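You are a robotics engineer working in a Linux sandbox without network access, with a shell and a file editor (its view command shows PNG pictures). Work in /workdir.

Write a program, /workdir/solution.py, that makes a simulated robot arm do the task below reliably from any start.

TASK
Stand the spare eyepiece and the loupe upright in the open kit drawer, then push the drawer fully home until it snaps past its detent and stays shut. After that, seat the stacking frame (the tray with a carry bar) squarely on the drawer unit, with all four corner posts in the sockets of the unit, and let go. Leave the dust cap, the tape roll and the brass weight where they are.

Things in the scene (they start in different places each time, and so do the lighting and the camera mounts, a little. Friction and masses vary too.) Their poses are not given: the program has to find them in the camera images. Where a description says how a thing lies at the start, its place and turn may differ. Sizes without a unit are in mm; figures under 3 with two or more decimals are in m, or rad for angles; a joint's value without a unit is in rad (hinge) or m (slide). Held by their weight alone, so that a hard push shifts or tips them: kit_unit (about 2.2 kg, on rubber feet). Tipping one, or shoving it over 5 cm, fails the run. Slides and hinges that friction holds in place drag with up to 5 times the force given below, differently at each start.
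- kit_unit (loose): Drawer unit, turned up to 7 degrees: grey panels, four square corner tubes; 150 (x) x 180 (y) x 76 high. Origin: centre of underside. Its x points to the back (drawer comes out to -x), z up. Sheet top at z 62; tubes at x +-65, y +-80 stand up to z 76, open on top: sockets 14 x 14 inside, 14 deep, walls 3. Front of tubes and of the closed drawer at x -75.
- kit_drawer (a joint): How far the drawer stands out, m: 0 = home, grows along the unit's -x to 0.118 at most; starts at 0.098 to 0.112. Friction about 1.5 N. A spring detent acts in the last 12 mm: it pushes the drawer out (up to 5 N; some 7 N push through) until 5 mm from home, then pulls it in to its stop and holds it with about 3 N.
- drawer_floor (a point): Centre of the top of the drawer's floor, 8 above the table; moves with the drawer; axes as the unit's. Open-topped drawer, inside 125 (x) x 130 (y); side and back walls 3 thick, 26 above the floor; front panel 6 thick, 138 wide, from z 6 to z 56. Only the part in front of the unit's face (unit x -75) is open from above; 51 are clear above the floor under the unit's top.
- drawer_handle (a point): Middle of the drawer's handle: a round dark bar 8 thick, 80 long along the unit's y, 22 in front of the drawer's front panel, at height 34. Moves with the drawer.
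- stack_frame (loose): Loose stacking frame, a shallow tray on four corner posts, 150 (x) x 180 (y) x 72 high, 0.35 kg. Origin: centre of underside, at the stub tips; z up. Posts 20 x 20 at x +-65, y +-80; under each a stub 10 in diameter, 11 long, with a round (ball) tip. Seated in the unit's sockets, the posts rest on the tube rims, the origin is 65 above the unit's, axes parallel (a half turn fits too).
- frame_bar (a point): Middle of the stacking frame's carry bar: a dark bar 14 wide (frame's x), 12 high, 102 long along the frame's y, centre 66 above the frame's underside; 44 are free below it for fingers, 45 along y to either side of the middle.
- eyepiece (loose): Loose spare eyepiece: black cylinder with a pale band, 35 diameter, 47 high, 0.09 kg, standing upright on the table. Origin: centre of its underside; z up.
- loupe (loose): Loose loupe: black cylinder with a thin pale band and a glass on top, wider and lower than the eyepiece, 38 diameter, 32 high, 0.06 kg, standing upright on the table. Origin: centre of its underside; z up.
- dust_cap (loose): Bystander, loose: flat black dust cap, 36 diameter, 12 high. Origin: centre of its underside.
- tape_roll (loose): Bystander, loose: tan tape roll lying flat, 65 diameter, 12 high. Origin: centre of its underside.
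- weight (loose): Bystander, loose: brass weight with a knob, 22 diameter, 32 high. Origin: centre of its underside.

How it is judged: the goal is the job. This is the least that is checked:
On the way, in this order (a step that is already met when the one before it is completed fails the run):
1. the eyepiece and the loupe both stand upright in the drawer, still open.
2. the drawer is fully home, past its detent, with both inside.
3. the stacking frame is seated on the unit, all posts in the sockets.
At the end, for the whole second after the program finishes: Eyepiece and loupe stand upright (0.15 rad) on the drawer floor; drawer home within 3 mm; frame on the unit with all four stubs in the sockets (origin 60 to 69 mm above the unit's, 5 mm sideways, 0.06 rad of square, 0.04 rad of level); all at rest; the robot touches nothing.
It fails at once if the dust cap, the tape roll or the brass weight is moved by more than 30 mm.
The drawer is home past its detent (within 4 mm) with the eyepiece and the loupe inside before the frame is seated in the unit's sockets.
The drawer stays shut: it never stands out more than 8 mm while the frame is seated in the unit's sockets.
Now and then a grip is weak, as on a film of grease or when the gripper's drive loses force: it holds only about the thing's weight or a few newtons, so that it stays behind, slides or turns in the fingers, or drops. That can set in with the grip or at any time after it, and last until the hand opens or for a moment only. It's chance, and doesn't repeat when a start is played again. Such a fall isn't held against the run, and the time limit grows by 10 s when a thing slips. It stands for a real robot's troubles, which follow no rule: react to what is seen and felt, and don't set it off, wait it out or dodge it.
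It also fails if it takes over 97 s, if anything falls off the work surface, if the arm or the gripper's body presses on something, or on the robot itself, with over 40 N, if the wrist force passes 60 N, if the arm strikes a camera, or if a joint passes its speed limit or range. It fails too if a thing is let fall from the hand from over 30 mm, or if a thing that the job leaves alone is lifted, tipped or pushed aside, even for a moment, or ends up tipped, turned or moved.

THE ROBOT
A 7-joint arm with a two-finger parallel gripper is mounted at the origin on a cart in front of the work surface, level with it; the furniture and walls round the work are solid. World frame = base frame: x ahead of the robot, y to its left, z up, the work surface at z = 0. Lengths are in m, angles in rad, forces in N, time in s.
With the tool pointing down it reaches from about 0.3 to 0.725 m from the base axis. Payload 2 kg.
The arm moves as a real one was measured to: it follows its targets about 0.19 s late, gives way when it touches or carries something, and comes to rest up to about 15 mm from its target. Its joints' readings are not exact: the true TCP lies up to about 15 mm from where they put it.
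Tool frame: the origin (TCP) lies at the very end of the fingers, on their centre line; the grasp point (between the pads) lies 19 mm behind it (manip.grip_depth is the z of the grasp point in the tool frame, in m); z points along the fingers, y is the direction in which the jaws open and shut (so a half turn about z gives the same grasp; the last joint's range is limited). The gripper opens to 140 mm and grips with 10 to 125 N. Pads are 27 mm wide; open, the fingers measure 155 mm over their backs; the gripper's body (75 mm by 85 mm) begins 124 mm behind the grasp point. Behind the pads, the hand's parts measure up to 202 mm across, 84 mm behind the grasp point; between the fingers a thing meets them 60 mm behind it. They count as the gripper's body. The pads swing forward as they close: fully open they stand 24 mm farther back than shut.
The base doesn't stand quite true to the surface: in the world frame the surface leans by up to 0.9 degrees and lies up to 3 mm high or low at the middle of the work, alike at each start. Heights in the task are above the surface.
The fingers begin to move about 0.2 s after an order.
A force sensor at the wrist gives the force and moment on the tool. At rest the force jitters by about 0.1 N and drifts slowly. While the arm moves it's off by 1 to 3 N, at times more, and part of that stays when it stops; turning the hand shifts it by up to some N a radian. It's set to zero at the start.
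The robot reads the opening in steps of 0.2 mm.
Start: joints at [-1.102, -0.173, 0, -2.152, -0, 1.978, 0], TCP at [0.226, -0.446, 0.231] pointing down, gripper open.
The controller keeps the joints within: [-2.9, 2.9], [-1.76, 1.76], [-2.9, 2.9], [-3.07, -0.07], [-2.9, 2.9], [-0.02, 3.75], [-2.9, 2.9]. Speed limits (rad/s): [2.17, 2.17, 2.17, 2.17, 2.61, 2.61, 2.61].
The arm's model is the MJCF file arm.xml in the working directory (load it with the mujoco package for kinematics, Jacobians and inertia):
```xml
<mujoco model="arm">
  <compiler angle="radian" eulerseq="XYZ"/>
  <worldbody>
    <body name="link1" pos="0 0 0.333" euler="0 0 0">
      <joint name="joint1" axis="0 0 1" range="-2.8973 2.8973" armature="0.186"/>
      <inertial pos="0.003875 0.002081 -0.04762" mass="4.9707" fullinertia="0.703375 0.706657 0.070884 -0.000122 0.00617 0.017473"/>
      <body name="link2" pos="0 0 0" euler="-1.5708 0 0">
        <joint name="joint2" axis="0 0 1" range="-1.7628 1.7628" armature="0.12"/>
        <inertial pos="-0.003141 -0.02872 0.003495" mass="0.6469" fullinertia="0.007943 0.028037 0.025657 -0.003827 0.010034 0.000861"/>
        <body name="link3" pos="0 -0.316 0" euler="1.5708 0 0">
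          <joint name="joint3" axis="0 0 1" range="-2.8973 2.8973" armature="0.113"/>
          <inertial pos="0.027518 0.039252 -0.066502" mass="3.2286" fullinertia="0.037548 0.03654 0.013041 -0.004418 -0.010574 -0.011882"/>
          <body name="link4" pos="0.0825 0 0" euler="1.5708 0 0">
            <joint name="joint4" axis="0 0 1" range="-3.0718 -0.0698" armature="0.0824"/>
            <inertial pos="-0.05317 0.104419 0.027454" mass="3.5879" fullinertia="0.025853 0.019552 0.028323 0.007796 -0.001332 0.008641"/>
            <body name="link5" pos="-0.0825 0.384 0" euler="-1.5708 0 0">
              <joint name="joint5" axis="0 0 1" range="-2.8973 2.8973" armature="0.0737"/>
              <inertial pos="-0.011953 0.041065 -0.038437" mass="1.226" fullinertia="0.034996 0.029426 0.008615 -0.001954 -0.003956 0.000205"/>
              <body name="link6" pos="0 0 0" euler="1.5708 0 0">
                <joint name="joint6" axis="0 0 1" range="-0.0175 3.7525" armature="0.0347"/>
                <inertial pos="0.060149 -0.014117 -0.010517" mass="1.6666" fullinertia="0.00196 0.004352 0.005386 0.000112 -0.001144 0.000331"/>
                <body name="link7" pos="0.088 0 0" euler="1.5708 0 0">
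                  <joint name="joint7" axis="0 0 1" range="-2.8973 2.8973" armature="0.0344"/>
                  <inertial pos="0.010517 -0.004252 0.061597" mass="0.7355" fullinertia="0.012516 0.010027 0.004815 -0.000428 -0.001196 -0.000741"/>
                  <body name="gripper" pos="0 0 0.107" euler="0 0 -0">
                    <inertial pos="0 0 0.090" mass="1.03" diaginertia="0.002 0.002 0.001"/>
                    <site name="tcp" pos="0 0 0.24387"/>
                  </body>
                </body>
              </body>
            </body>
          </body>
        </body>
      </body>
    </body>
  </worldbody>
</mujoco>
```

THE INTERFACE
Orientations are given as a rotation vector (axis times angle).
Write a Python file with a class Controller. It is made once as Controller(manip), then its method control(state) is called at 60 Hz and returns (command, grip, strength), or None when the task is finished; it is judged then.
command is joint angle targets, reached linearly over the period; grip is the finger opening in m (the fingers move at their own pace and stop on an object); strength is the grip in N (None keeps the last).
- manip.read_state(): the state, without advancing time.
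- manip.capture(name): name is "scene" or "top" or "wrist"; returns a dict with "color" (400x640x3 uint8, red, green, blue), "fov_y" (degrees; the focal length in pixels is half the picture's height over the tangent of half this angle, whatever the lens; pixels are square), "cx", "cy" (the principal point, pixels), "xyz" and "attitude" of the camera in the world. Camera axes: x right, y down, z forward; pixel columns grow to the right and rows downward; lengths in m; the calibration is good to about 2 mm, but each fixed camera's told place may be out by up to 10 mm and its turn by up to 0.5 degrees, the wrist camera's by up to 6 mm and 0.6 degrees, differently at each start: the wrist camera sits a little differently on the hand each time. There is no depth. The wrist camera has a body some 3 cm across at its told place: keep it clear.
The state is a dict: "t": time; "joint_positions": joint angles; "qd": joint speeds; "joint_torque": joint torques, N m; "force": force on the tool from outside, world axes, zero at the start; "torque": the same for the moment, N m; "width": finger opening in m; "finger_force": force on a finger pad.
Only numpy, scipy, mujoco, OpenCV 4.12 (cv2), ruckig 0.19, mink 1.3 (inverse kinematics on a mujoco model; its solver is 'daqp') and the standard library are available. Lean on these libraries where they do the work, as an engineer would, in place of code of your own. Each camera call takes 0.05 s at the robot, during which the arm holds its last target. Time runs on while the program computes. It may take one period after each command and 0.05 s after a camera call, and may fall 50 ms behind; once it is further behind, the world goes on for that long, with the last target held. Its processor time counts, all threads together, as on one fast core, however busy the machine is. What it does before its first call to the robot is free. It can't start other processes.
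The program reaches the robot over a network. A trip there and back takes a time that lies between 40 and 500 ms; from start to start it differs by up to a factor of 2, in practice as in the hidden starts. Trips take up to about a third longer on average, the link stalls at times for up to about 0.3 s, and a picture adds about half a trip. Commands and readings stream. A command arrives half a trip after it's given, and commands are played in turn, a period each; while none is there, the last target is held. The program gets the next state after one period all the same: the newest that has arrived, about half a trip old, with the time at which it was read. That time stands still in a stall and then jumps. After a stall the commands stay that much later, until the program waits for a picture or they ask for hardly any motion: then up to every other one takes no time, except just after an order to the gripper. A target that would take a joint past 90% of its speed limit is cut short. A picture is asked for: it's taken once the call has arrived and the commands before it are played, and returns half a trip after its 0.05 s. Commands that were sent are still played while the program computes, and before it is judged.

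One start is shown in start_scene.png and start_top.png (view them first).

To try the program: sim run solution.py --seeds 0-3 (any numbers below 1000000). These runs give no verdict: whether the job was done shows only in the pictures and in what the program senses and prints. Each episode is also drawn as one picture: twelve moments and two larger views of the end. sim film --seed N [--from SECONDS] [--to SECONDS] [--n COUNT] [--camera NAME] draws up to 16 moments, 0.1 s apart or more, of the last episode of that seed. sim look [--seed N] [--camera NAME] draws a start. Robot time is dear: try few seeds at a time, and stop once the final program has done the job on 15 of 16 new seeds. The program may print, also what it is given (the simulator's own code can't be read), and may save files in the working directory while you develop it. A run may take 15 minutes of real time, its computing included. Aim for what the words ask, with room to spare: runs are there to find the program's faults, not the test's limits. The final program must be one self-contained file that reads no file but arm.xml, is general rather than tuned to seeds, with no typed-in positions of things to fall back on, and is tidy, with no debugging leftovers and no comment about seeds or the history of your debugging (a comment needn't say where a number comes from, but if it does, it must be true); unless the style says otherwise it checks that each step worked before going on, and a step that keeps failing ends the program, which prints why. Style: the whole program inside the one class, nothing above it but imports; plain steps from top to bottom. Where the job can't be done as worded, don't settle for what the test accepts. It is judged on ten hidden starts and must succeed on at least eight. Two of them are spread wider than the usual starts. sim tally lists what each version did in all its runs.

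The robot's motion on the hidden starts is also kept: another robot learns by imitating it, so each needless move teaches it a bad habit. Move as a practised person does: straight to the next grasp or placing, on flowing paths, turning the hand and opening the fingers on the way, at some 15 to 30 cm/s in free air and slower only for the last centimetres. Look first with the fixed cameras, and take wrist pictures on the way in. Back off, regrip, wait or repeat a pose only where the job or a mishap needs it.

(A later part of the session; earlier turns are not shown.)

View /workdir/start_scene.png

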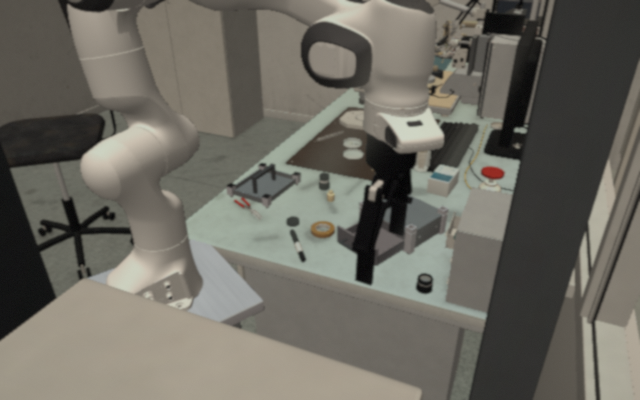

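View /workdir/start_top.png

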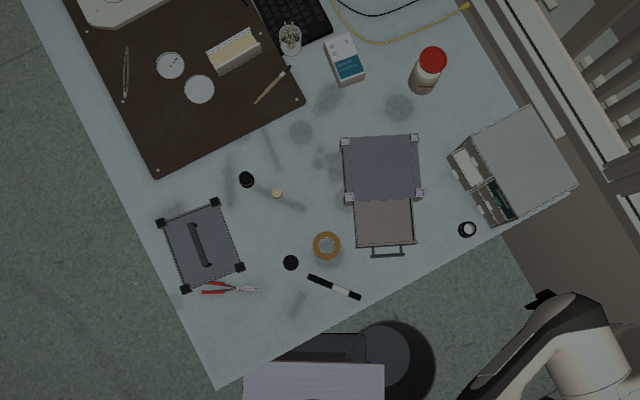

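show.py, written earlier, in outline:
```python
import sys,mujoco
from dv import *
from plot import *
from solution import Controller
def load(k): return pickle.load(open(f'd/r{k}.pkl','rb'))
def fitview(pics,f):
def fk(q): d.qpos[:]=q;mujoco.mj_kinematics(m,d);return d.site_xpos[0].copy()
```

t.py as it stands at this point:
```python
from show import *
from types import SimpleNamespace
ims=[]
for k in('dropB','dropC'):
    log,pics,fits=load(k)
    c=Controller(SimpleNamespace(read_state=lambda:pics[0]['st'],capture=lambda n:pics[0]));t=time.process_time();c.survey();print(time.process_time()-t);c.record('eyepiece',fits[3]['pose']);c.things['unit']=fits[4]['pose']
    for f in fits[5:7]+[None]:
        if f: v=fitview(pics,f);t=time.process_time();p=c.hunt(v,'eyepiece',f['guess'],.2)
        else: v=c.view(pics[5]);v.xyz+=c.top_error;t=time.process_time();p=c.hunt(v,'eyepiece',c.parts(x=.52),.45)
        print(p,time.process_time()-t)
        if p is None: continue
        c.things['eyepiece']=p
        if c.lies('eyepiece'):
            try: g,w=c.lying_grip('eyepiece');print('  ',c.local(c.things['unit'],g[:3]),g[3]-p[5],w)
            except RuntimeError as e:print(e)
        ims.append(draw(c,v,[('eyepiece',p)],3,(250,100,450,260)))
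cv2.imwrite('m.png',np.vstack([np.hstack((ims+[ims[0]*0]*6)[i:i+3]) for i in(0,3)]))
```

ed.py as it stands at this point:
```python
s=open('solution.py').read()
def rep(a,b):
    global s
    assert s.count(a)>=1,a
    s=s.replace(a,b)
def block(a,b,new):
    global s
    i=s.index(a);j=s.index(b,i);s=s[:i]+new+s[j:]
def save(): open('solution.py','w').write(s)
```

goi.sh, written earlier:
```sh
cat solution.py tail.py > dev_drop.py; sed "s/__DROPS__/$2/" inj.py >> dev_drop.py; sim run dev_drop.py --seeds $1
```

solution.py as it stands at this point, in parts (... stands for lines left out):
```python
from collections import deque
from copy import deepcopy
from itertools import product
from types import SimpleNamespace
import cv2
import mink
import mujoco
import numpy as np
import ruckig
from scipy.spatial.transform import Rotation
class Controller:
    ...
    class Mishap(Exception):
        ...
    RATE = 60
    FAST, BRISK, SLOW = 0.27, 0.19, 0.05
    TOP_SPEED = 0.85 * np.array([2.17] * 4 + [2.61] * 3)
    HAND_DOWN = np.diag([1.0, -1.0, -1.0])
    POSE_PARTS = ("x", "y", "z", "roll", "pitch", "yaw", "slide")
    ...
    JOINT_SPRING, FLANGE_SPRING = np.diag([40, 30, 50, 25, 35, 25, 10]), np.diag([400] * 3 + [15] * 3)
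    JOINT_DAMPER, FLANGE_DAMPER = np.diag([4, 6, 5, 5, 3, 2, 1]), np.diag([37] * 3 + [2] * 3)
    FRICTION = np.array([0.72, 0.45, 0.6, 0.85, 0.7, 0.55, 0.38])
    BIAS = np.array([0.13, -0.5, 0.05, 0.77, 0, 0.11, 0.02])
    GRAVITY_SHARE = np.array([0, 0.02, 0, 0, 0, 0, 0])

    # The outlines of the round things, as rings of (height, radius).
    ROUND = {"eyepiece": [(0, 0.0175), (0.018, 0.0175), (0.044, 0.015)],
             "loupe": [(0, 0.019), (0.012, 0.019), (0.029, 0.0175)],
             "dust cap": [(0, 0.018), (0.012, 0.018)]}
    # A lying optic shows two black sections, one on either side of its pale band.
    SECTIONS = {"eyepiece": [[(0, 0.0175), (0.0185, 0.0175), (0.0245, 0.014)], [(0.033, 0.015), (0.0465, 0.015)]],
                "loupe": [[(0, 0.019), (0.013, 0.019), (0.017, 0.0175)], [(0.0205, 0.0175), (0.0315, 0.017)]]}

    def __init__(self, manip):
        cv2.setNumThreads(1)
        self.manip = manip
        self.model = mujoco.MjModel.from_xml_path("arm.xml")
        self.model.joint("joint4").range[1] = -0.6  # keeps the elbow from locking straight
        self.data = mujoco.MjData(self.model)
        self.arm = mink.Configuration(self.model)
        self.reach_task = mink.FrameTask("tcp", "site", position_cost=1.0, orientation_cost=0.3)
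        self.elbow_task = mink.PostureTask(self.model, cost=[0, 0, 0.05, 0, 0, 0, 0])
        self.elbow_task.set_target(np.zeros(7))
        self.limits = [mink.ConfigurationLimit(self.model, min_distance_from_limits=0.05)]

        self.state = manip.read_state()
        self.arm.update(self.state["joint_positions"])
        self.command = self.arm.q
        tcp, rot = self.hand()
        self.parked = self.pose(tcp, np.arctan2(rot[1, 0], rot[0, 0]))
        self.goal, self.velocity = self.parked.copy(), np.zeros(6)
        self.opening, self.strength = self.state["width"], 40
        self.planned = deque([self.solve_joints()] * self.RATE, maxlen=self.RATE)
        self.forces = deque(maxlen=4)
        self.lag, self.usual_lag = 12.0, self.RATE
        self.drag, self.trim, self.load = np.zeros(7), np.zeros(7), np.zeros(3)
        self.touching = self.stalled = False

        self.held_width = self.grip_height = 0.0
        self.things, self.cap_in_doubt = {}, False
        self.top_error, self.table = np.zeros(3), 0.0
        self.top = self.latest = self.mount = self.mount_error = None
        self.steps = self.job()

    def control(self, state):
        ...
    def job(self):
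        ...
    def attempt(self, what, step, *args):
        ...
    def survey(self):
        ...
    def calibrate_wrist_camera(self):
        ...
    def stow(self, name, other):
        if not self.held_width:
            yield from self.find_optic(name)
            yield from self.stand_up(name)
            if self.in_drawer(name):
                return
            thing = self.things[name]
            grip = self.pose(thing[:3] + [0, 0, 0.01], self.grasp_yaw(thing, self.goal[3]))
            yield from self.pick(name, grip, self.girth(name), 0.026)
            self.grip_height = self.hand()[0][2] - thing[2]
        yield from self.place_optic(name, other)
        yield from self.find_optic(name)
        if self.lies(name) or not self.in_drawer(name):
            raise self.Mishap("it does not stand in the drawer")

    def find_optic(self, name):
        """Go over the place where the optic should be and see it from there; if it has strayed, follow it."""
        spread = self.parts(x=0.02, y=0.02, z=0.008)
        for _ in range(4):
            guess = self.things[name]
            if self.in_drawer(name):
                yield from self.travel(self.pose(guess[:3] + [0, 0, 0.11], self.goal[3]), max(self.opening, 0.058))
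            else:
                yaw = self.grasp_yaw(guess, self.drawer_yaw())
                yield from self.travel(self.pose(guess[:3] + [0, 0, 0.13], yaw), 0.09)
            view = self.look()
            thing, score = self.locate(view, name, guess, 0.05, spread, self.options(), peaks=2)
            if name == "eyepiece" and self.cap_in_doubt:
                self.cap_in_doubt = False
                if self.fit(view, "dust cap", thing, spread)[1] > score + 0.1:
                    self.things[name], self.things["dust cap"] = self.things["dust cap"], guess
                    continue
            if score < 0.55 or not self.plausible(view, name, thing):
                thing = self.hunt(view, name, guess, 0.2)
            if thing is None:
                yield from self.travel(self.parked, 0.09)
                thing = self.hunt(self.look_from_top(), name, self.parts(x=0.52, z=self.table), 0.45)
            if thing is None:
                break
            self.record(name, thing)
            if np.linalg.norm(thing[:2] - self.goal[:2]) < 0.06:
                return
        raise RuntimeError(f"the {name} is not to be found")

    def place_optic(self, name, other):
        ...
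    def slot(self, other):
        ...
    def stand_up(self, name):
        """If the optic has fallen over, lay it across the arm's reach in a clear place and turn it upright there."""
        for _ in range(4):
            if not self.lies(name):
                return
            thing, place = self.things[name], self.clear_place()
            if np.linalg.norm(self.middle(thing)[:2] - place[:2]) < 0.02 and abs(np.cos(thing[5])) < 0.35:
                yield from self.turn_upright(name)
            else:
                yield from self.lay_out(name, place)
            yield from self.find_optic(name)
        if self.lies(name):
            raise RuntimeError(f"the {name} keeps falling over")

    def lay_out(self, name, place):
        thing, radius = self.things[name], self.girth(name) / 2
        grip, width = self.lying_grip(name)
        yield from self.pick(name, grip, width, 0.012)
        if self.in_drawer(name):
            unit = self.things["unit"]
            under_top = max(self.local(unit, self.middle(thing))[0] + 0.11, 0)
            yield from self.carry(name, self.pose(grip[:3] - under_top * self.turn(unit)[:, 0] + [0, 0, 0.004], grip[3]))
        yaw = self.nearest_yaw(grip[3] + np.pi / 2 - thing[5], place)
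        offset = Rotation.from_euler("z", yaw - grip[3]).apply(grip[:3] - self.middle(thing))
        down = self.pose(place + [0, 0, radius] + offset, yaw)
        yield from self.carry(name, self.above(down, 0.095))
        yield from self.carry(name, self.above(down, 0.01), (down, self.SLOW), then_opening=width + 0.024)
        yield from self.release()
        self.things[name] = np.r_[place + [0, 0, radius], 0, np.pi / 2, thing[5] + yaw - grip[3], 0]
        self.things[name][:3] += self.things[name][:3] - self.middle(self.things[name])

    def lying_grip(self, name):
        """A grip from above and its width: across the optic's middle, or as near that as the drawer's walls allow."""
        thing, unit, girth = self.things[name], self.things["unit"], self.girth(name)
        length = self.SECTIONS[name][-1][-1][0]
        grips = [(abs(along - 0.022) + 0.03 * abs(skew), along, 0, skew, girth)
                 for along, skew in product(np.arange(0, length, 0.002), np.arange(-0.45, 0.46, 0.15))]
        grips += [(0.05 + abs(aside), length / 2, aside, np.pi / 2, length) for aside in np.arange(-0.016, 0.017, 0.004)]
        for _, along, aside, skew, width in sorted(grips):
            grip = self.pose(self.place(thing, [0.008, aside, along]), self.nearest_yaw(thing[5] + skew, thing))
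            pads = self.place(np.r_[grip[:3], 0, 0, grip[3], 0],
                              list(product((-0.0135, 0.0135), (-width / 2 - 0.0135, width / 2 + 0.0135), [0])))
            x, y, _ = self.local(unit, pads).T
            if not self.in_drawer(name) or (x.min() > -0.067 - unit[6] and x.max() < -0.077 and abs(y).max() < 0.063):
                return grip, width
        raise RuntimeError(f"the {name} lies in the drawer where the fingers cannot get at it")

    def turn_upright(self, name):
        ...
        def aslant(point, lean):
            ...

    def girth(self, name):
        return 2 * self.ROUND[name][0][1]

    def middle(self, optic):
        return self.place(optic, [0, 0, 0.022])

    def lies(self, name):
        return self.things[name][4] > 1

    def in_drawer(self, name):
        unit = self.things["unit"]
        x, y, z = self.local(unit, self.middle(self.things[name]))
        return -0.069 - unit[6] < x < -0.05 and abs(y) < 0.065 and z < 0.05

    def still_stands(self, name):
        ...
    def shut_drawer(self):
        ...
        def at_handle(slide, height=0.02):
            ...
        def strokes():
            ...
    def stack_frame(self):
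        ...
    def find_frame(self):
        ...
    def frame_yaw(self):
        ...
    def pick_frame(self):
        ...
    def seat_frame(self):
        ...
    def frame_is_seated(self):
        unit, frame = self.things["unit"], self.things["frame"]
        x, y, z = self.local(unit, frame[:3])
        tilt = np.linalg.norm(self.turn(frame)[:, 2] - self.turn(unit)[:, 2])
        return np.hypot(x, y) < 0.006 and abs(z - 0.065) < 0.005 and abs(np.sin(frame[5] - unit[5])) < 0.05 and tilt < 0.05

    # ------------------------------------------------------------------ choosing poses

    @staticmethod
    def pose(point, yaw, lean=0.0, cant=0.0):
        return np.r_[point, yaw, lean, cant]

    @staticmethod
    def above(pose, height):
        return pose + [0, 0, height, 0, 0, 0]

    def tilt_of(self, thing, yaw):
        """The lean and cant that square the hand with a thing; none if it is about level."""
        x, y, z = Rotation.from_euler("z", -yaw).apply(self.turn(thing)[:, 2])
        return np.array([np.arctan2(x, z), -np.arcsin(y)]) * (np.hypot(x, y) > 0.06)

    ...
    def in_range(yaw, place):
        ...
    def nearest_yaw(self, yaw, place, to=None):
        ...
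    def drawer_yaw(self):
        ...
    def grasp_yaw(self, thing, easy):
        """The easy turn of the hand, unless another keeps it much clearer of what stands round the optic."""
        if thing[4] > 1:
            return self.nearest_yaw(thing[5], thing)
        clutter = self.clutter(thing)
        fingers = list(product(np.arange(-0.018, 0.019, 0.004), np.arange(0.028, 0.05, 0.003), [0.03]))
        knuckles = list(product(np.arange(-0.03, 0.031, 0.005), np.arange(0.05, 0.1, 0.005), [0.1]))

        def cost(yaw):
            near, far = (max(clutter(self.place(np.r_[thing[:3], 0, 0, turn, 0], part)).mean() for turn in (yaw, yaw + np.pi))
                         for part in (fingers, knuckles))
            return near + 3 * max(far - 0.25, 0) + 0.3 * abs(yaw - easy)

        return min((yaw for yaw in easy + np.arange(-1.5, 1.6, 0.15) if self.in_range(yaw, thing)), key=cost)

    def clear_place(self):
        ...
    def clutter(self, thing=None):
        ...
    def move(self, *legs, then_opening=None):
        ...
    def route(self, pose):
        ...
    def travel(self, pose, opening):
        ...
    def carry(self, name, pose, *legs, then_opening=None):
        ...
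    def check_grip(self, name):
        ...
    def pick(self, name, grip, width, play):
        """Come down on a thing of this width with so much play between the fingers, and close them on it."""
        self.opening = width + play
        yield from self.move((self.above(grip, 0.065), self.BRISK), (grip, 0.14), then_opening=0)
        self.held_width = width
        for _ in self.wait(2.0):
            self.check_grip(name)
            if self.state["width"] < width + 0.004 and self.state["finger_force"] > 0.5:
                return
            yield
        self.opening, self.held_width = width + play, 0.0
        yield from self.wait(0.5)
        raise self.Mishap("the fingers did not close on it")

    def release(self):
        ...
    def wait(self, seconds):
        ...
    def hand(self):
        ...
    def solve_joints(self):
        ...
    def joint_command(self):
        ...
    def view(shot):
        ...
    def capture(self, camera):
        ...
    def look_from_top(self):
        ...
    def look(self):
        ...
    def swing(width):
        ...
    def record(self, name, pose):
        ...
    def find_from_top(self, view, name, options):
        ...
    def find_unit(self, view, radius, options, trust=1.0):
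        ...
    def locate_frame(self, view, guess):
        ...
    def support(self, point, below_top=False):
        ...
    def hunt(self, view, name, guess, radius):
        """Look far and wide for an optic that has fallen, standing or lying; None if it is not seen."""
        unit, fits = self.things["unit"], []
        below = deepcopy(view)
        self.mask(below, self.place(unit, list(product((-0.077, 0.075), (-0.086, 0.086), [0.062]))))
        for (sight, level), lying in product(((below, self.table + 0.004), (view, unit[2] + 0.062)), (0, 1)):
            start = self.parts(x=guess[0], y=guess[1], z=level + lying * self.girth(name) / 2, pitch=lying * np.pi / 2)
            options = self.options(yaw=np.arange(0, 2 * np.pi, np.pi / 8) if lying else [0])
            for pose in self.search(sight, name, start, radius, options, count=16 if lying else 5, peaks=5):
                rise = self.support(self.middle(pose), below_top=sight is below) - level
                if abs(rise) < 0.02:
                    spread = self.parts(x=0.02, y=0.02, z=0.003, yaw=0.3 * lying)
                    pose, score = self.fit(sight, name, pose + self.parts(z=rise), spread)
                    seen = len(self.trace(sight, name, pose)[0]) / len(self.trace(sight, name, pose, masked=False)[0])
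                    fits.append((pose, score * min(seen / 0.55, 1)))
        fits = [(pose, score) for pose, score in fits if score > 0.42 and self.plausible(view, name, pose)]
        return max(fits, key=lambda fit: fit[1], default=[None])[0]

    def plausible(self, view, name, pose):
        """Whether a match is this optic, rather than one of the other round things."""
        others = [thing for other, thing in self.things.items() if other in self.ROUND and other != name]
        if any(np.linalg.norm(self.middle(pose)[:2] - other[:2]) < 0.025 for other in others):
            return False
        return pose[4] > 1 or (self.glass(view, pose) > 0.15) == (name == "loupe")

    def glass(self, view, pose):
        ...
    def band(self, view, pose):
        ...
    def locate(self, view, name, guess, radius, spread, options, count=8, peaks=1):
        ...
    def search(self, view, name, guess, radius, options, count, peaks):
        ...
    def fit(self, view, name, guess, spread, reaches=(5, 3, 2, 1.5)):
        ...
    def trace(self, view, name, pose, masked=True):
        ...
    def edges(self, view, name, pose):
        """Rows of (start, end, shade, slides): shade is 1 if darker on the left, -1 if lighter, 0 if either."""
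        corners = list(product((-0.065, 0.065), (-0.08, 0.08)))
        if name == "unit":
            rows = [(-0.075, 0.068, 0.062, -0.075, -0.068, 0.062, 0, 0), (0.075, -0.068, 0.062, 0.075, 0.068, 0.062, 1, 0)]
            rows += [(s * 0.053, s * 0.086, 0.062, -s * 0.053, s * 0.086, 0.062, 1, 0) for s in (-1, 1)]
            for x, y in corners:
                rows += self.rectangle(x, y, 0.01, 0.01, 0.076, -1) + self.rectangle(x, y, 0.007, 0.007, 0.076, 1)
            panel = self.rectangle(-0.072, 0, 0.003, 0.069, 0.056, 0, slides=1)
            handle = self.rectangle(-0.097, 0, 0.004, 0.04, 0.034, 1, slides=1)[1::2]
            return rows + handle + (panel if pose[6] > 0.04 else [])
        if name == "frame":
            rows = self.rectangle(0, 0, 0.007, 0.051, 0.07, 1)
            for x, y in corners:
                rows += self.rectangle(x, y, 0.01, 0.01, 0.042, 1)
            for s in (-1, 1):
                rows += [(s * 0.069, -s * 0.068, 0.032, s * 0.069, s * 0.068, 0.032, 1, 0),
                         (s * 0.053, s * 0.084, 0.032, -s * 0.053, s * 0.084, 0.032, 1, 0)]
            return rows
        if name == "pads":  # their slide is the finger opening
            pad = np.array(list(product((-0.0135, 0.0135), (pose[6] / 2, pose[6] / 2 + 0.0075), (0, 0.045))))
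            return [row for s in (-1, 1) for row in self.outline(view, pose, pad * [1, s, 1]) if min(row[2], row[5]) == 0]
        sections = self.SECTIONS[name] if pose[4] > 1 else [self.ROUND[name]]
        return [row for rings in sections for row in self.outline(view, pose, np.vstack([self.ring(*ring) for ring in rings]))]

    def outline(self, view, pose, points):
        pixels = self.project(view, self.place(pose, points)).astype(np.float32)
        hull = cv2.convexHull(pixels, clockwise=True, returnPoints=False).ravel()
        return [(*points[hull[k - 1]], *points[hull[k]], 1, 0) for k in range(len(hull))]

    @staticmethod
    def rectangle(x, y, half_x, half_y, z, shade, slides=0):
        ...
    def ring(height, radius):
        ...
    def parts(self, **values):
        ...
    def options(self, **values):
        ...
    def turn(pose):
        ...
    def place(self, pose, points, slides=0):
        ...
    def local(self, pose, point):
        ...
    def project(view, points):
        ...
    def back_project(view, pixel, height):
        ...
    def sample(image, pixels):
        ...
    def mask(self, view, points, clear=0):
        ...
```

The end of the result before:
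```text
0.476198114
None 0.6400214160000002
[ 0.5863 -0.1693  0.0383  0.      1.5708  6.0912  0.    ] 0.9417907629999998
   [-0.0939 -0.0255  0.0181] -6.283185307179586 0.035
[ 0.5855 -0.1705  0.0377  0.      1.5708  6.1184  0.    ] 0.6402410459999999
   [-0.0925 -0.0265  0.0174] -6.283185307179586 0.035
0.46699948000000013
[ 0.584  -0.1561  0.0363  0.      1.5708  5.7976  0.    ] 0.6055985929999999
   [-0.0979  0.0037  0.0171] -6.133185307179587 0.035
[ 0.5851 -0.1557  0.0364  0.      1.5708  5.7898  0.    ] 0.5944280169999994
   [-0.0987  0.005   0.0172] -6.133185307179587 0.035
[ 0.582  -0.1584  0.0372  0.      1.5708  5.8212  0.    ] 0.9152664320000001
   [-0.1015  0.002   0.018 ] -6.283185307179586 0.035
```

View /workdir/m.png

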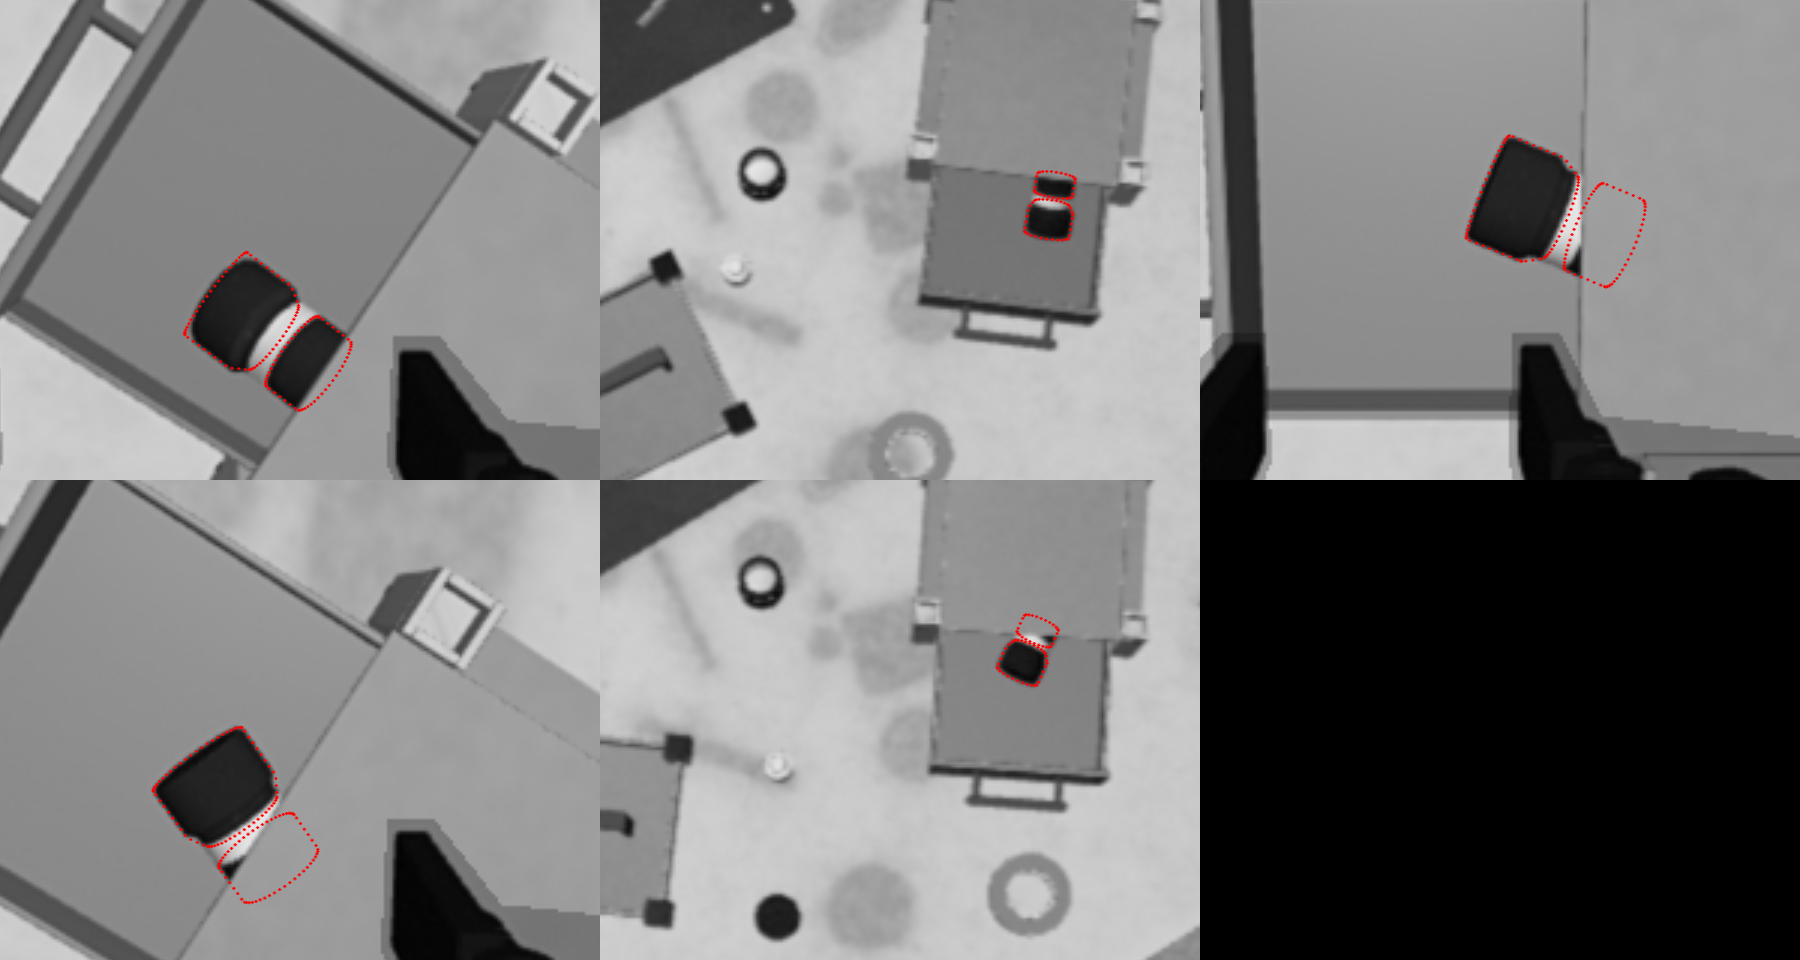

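```bash
cd /workdir; cat > t.py <<'E'
from show import *
from types import SimpleNamespace
class K(Controller):
    def fit(s,v,n,g,*a,**k):
        r=super().fit(v,n,g,*a,**k);s.L.append((round(r[1],2),r[0].round(3),round(len(s.trace(v,n,r[0])[0])/len(s.trace(v,n,r[0],masked=False)[0]),2)));return r
K.L=[]
for k in('dropB','dropC'):
    log,pics,fits=load(k)
    c=K(SimpleNamespace(read_state=lambda:pics[0]['st'],capture=lambda n:pics[0]));c.survey();c.record('eyepiece',fits[3]['pose']);c.things['unit']=fits[4]['pose']
    for f in fits[5:7]:
        c.L=[];v=fitview(pics,f);p=c.hunt(v,'eyepiece',f['guess'],.2);print(k,p)
        for x in sorted(c.L,key=lambda x:-x[0])[:4]:print('   ',x)
log,pics,fits=load('dropB')
z=lambda im:cv2.resize((255*(im[...,::-1]/255.)**.6).astype(np.uint8),None,fx=9,fy=9,interpolation=cv2.INTER_CUBIC)
cv2.imwrite('m.png',np.hstack([z(pics[4]['color'][160:235,310:390]),z(pics[6]['color'][170:245,300:380])]))
E
python t.py
```

View /workdir/m.png

```text
dropB None
    (np.float64(0.54), array([ 0.63 , -0.181,  0.021,  0.   ,  0.   ,  0.   ,  0.   ]), 0.26)
    (np.float64(0.37), array([ 0.582, -0.168,  0.038,  0.   ,  1.571,  6.059,  0.   ]), 0.71)
    (np.float64(0.36), array([ 0.582, -0.169,  0.037,  0.   ,  1.571, -0.186,  0.   ]), 0.72)
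    (np.float64(0.3), array([ 0.581, -0.173,  0.038,  0.   ,  1.571, -0.166,  0.   ]), 0.69)
dropB [ 0.5863 -0.1693  0.0383  0.      1.5708  6.0912  0.    ]
    (np.float64(0.46), array([ 0.586, -0.169,  0.038,  0.   ,  1.571,  6.093,  0.   ]), 0.79)
    (np.float64(0.46), array([ 0.586, -0.169,  0.038,  0.   ,  1.571, -0.19 ,  0.   ]), 0.79)
    (np.float64(0.46), array([ 0.586, -0.169,  0.038,  0.   ,  1.571,  6.091,  0.   ]), 0.79)
    (np.float64(0.34), array([ 0.586, -0.171,  0.038,  0.   ,  1.571, -0.138,  0.   ]), 0.78)
dropC [ 0.584  -0.1561  0.0363  0.      1.5708  5.7976  0.    ]
    (np.float64(0.57), array([ 0.584, -0.156,  0.036,  0.   ,  1.571,  5.798,  0.   ]), 0.52)
    (np.float64(0.56), array([ 0.584, -0.156,  0.036,  0.   ,  1.571,  5.802,  0.   ]), 0.52)
    (np.float64(0.45), array([ 0.633, -0.084,  0.005,  0.   ,  0.   ,  0.   ,  0.   ]), 0.43)
    (np.float64(0.31), array([ 0.592, -0.16 ,  0.019,  0.   ,  0.   ,  0.   ,  0.   ]), 0.94)
dropC [ 0.5851 -0.1557  0.0364  0.      1.5708  5.7898  0.    ]
    (np.float64(0.59), array([ 0.585, -0.156,  0.036,  0.   ,  1.571,  5.79 ,  0.   ]), 0.52)
    (np.float64(0.35), array([0.666, 0.045, 0.006, 0.   , 0.   , 0.   , 0.   ]), 1.0)
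    (np.float64(0.3), array([ 0.598, -0.164,  0.02 ,  0.   ,  0.   ,  0.   ,  0.   ]), 0.71)
    (np.float64(0.28), array([ 0.606, -0.167,  0.037,  0.   ,  1.571,  2.66 ,  0.   ]), 0.9)
```

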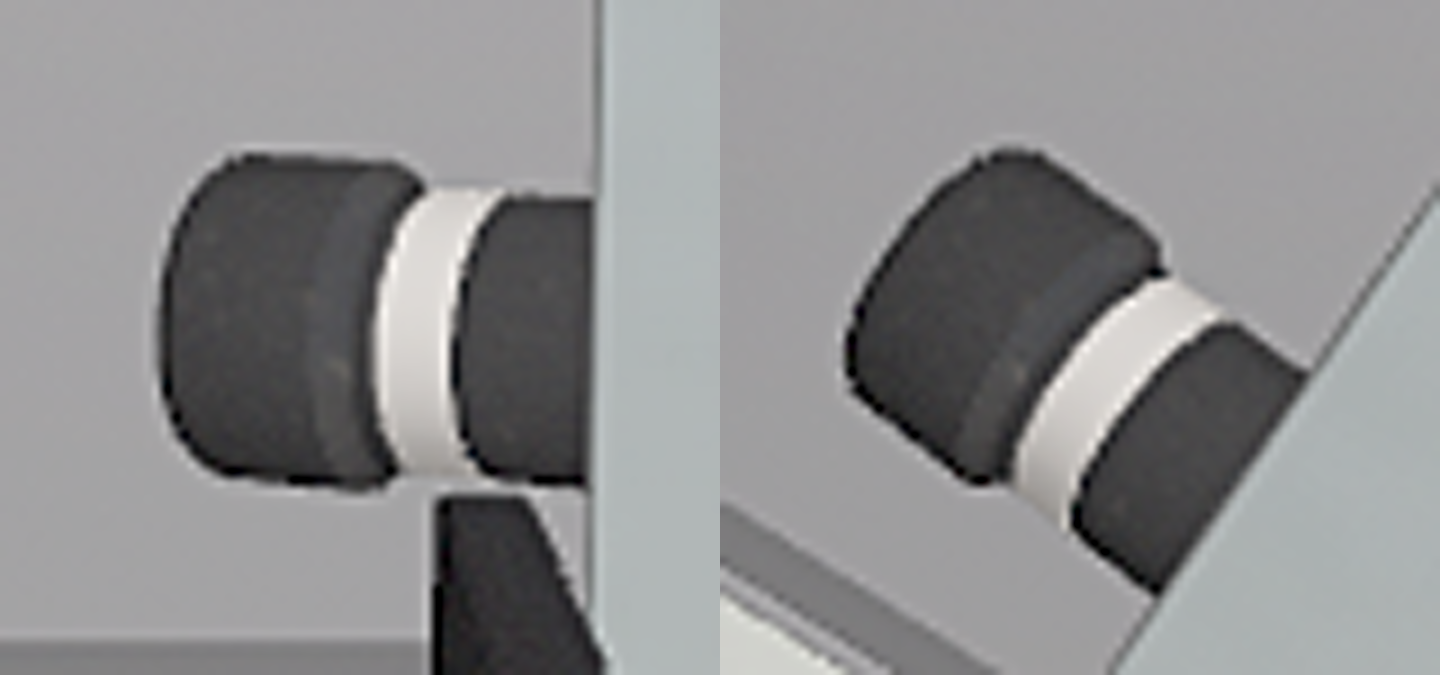

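```bash
cd /workdir; python - <<'E'
from ed import *
block("    # A lying optic shows","\n    def __init__",'''    # A lying optic shows two black sections, each given from its outer end to the pale band.
    SECTIONS = {"eyepiece": [[(0, 0.0175), (0.0185, 0.0175), (0.0245, 0.015)], [(0.0465, 0.015), (0.033, 0.015)]],
                "loupe": [[(0, 0.019), (0.013, 0.019), (0.017, 0.0175)], [(0.0315, 0.017), (0.0205, 0.0175)]]}
''')
rep("length = self.SECTIONS[name][-1][-1][0]","length = self.SECTIONS[name][1][0][0]")
block("        sections = self.SECTIONS[name] if pose[4] > 1","    def outline",'''        if not self.lying(pose):
            return self.outline(view, pose, np.vstack([self.ring(*ring) for ring in self.ROUND[name]]))
        rows, eye = [], self.local(pose, view.xyz)[:2]
        for rings in self.SECTIONS[name]:
            band, points = self.ring(*rings[-1]), np.vstack([self.ring(*ring) for ring in rings])
            rows += [row for row in self.outline(view, pose, points) if not row[2] == row[5] == band[0, 2]]
            rows += [(*band[k - 1], *band[k], 0, 0) for k in np.flatnonzero(band[:, :2] @ eye > 0.005 * np.linalg.norm(eye))]
        return rows

''')
rep('''    def lies(self, name):
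        return self.things[name][4] > 1
''','''    @staticmethod
    def lying(optic):
        return optic[4] > 0.6
''')
rep("self.lies(name)","self.lying(self.things[name])")
rep("if thing[4] > 1:","if self.lying(thing):")
rep("return pose[4] > 1 or","return self.lying(pose) or")
rep("spread = self.parts(x=0.02, y=0.02, z=0.003, yaw=0.3 * lying)","spread = self.parts(x=0.02, y=0.02, z=0.003, pitch=0.3 * lying, yaw=0.3 * lying)")
rep("down = self.pose(place + [0, 0, radius] + offset, yaw)","down = self.pose(place + [0, 0, radius + 0.022 * abs(np.cos(thing[4]))] + offset, yaw)")
rep('''        yield from self.move((self.above(grip, 0.065), self.BRISK), (grip, 0.14), then_opening=0)
''','''        heights = [self.goal[2] - grip[2], 0.065] if abs(grip - self.goal)[3:].max() > 0.3 else [0.065]
        yield from self.move(*((self.above(grip, height), self.BRISK) for height in heights), (grip, 0.14), then_opening=0)
''')
rep("            thing, score = self.locate(view, name, guess, 0.05, spread, self.options(), peaks=2)\n","            thing, score = self.locate(view, name, guess, 0.05, spread, self.options(), peaks=2)\n")
rep("if score < 0.55 or not self.plausible(view, name, thing):","if score < 0.55 or self.lying(thing) or not self.plausible(view, name, thing):")
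save()
E
sed -i "s/for k in('dropB','dropC'):/for k in('dropB','dropC'):/" t.py; python t.py; sh goi.sh 11 "loupe=44,eyepiece=58,frame=150"; sh goi.sh 2 "loupe=40,eyepiece=50,frame=110"
```

```text
dropB [ 0.5852 -0.1694  0.0368  0.      1.2079  6.1479  0.    ]
    (np.float64(0.54), array([ 0.63 , -0.181,  0.021,  0.   ,  0.   ,  0.   ,  0.   ]), 0.26)
    (np.float64(0.43), array([ 0.585, -0.169,  0.037,  0.   ,  1.208,  6.148,  0.   ]), 0.7)
    (np.float64(0.32), array([ 0.529, -0.161,  0.024,  0.   ,  1.548,  3.104,  0.   ]), 1.0)
    (np.float64(0.31), array([ 0.533, -0.122,  0.024,  0.   ,  1.557,  3.028,  0.   ]), 1.0)
dropB None
    (np.float64(0.38), array([ 0.531, -0.161,  0.024,  0.   ,  1.58 ,  3.061,  0.   ]), 1.0)
    (np.float64(0.34), array([ 0.496, -0.146,  0.023,  0.   ,  1.709, -0.108,  0.   ]), 1.0)
    (np.float64(0.33), array([ 0.499, -0.123,  0.022,  0.   ,  1.723, -0.109,  0.   ]), 1.0)
    (np.float64(0.31), array([ 0.499, -0.119,  0.022,  0.   ,  1.724, -0.11 ,  0.   ]), 1.0)
dropC [ 0.5833 -0.1557  0.0367  0.      1.5089  5.8034  0.    ]
    (np.float64(0.74), array([ 0.583, -0.156,  0.037,  0.   ,  1.509,  5.803,  0.   ]), 0.51)
    (np.float64(0.45), array([ 0.633, -0.084,  0.005,  0.   ,  0.   ,  0.   ,  0.   ]), 0.43)
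    (np.float64(0.35), array([ 0.444, -0.173,  0.024,  0.   ,  1.738, -0.094,  0.   ]), 1.0)
    (np.float64(0.34), array([ 0.604, -0.166,  0.038,  0.   ,  1.586,  2.673,  0.   ]), 0.92)
dropC [ 0.5843 -0.1553  0.0364  0.      1.509   5.8019  0.    ]
    (np.float64(0.71), array([ 0.584, -0.155,  0.036,  0.   ,  1.509,  5.802,  0.   ]), 0.46)
    (np.float64(0.35), array([0.666, 0.045, 0.006, 0.   , 0.   , 0.   , 0.   ]), 1.0)
    (np.float64(0.35), array([ 0.541, -0.108,  0.035,  0.   ,  1.406,  3.052,  0.   ]), 1.0)
    (np.float64(0.33), array([ 0.539, -0.136,  0.036,  0.   ,  1.397,  3.044,  0.   ]), 1.0)
seed 11: ran (76.49 s, 5.94 s of it while the program computed)
  peaks (forces smoothed over 0.04 s; joint_speed as a share of its limit): {'wrist_N': 8.53, 'joint_speed': 0.68}
  printed:
      seen eyepiece 2.7 [ 0.4395 -0.1903  0.0059  0.      0.      0.      0.    ]
    INJECT drop eyepiece 5.1167
    Trying to stow the eyepiece, at 5.8 s: it slipped from the fingers.
      seen eyepiece 6.6 [ 0.5869 -0.1703  0.0366  0.      1.1225  6.177   0.    ]
      seen eyepiece 14.8 [0.5148 0.0024 0.0219 0.     1.5186 4.6547 0.    ]
      seen eyepiece 23.8 [ 0.5145 -0.0331  0.0069  0.      0.      0.      0.    ]
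      seen eyepiece 29.2 [ 0.5749 -0.1756  0.0193 -0.0291 -0.0191 -0.1026  0.    ]
      seen loupe 30.8 [0.6394 0.0551 0.0073 0.     0.     0.     0.    ]
    INJECT drop loupe 32.875
    Trying to stow the loupe, at 33.5 s: it slipped from the fingers.
      seen loupe 34.4 [ 0.5092 -0.0879  0.0245  0.      1.6273  2.5027  0.    ]
      seen loupe 36.7 [ 0.5077 -0.089   0.0263  0.      1.5921  2.4833  0.    ]
      seen loupe 43.2 [ 0.5125 -0.0318  0.0261  0.      1.5836  1.5508  0.    ]
      seen loupe 52.4 [ 0.5192 -0.0159  0.0068  0.      0.      0.      0.    ]
      seen loupe 57.8 [ 0.5835 -0.1106  0.0207 -0.0285 -0.0238 -0.1052  0.    ]
    INJECT drop frame 67.5333
    Trying to seat the frame, at 69.2 s: it slipped from the fingers.
    frame rel [-0.0019  0.0317  0.0618] [0.0123 0.0091 0.0066] False
    seat err [-0.6 -0.1  5.3] F [-0.1  0.5 -2.7]
    frame rel [-0.0001 -0.0026  0.0638] [-0.0013  0.0146 -0.0015] True
    Done: both optics stand in the shut drawer and the frame is seated.
    log 314606 mount [ 0.0044  0.0033 -0.0022] top [ 0.0201 -0.0108  0.0059]
    unit0.52 fram0.60 pads0.58 eyep0.77 unit0.65 eyep0.19 eyep0.58 eyep0.73 unit0.64 eyep0.81 loup0.77 loup0.26 loup0.64 loup0.67 loup0.75 unit0.55 loup0.76 eyep0.75 unit0.64 fram0.72 fram0.29 fram0.57 unit0.53 fram0.67 fram0.66 unit0.55 fram0.70
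    unit [array([ 0.7002, -0.1574,  0.0133, -0.0267, -0.0182, -0.1015,  0.0998])] moves [ 0.2 -0.3 -0.  -1.1  5.4] [ 1.5  1.3  1.5 -2.6  0.1] [  -0.2   -1.4   -0.5    0.8 -105.4] [-0.5  0.4 -2.  -0.   0. ] [-0.1  0.1 -0.6 -2.   0. ]
    eyepiece [-123.  -32.    9.] loupe [-122.   34.   12.] weak ticks 43
seed 11 drawn, picture: /workdir/pics/film_19_11.png
1 run
seed 2: ran (56.4 s, 7.07 s of it while the program computed)
  peaks (forces smoothed over 0.04 s; joint_speed as a share of its limit): {'wrist_N': 34.68, 'joint_speed': 0.62}
  printed:
      seen eyepiece 2.7 [ 0.4417 -0.2565  0.0057  0.      0.      0.      0.    ]
    INJECT drop eyepiece 4.8667
    Trying to stow the eyepiece, at 5.7 s: it slipped from the fingers.
      seen eyepiece 6.4 [ 0.524  -0.1478  0.0322  0.      1.5289  0.9433  0.    ]
      seen eyepiece 13.3 [0.6082 0.0185 0.0209 0.     1.5435 1.9897 0.    ]
      seen eyepiece 19.7 [0.5928 0.0191 0.021  0.     1.5383 1.5819 0.    ]
      seen eyepiece 28.8 [0.5974 0.0369 0.0065 0.     0.     0.     0.    ]
      seen eyepiece 34.8 [ 0.558  -0.1899  0.0195 -0.027  -0.0178 -0.0903  0.    ]
      seen loupe 36.5 [0.671  0.0473 0.0095 0.     0.     0.     0.    ]
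    INJECT drop loupe 38.5083
    Trying to stow the loupe, at 39.3 s: it slipped from the fingers.
      seen loupe 40.6 [ 0.6832 -0.0638  0.0252  0.      1.5829 -0.0048  0.    ]
      seen loupe 43.3 [ 0.6827 -0.0629  0.0245  0.      1.5785 -0.0062  0.    ]
    Trying to stow the loupe, at 45.1 s: the hand ran into something.
      seen loupe 46.6 [ 0.6824 -0.0629  0.0248  0.      1.5758 -0.0045  0.    ]
    Trying to stow the loupe, at 48.4 s: the hand ran into something.
      seen loupe 49.8 [ 0.6826 -0.0629  0.0243  0.      1.5795 -0.006   0.    ]
    Trying to stow the loupe, at 51.7 s: the hand ran into something.
      seen loupe 53.1 [ 0.6826 -0.0629  0.0245  0.      1.5792 -0.0085  0.    ]
    Trying to stow the loupe, at 55.0 s: the hand ran into something.
    Stopped: could not stow the loupe.
    log 327156 mount [ 0.0047  0.0019 -0.0011] top [-0.0005 -0.0136  0.0057]
    unit0.48 fram0.59 pads0.56 eyep0.80 unit0.66 eyep0.28 eyep0.20 eyep0.71 eyep0.71 unit0.64 eyep0.84 loup0.73 loup0.17 loup0.70 loup0.72 loup0.71 loup0.72
    unit [array([ 0.6831, -0.17  ,  0.013 , -0.0246, -0.0151, -0.0894,  0.1059])] moves [ 0.4 -0.1  0.  -0.9  0.2]
    eyepiece [-123.  -31.    8.] loupe [-10. 106.  15.] weak ticks 137
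seed 2 drawn, picture: /workdir/pics/film_20_2.png
1 run
```

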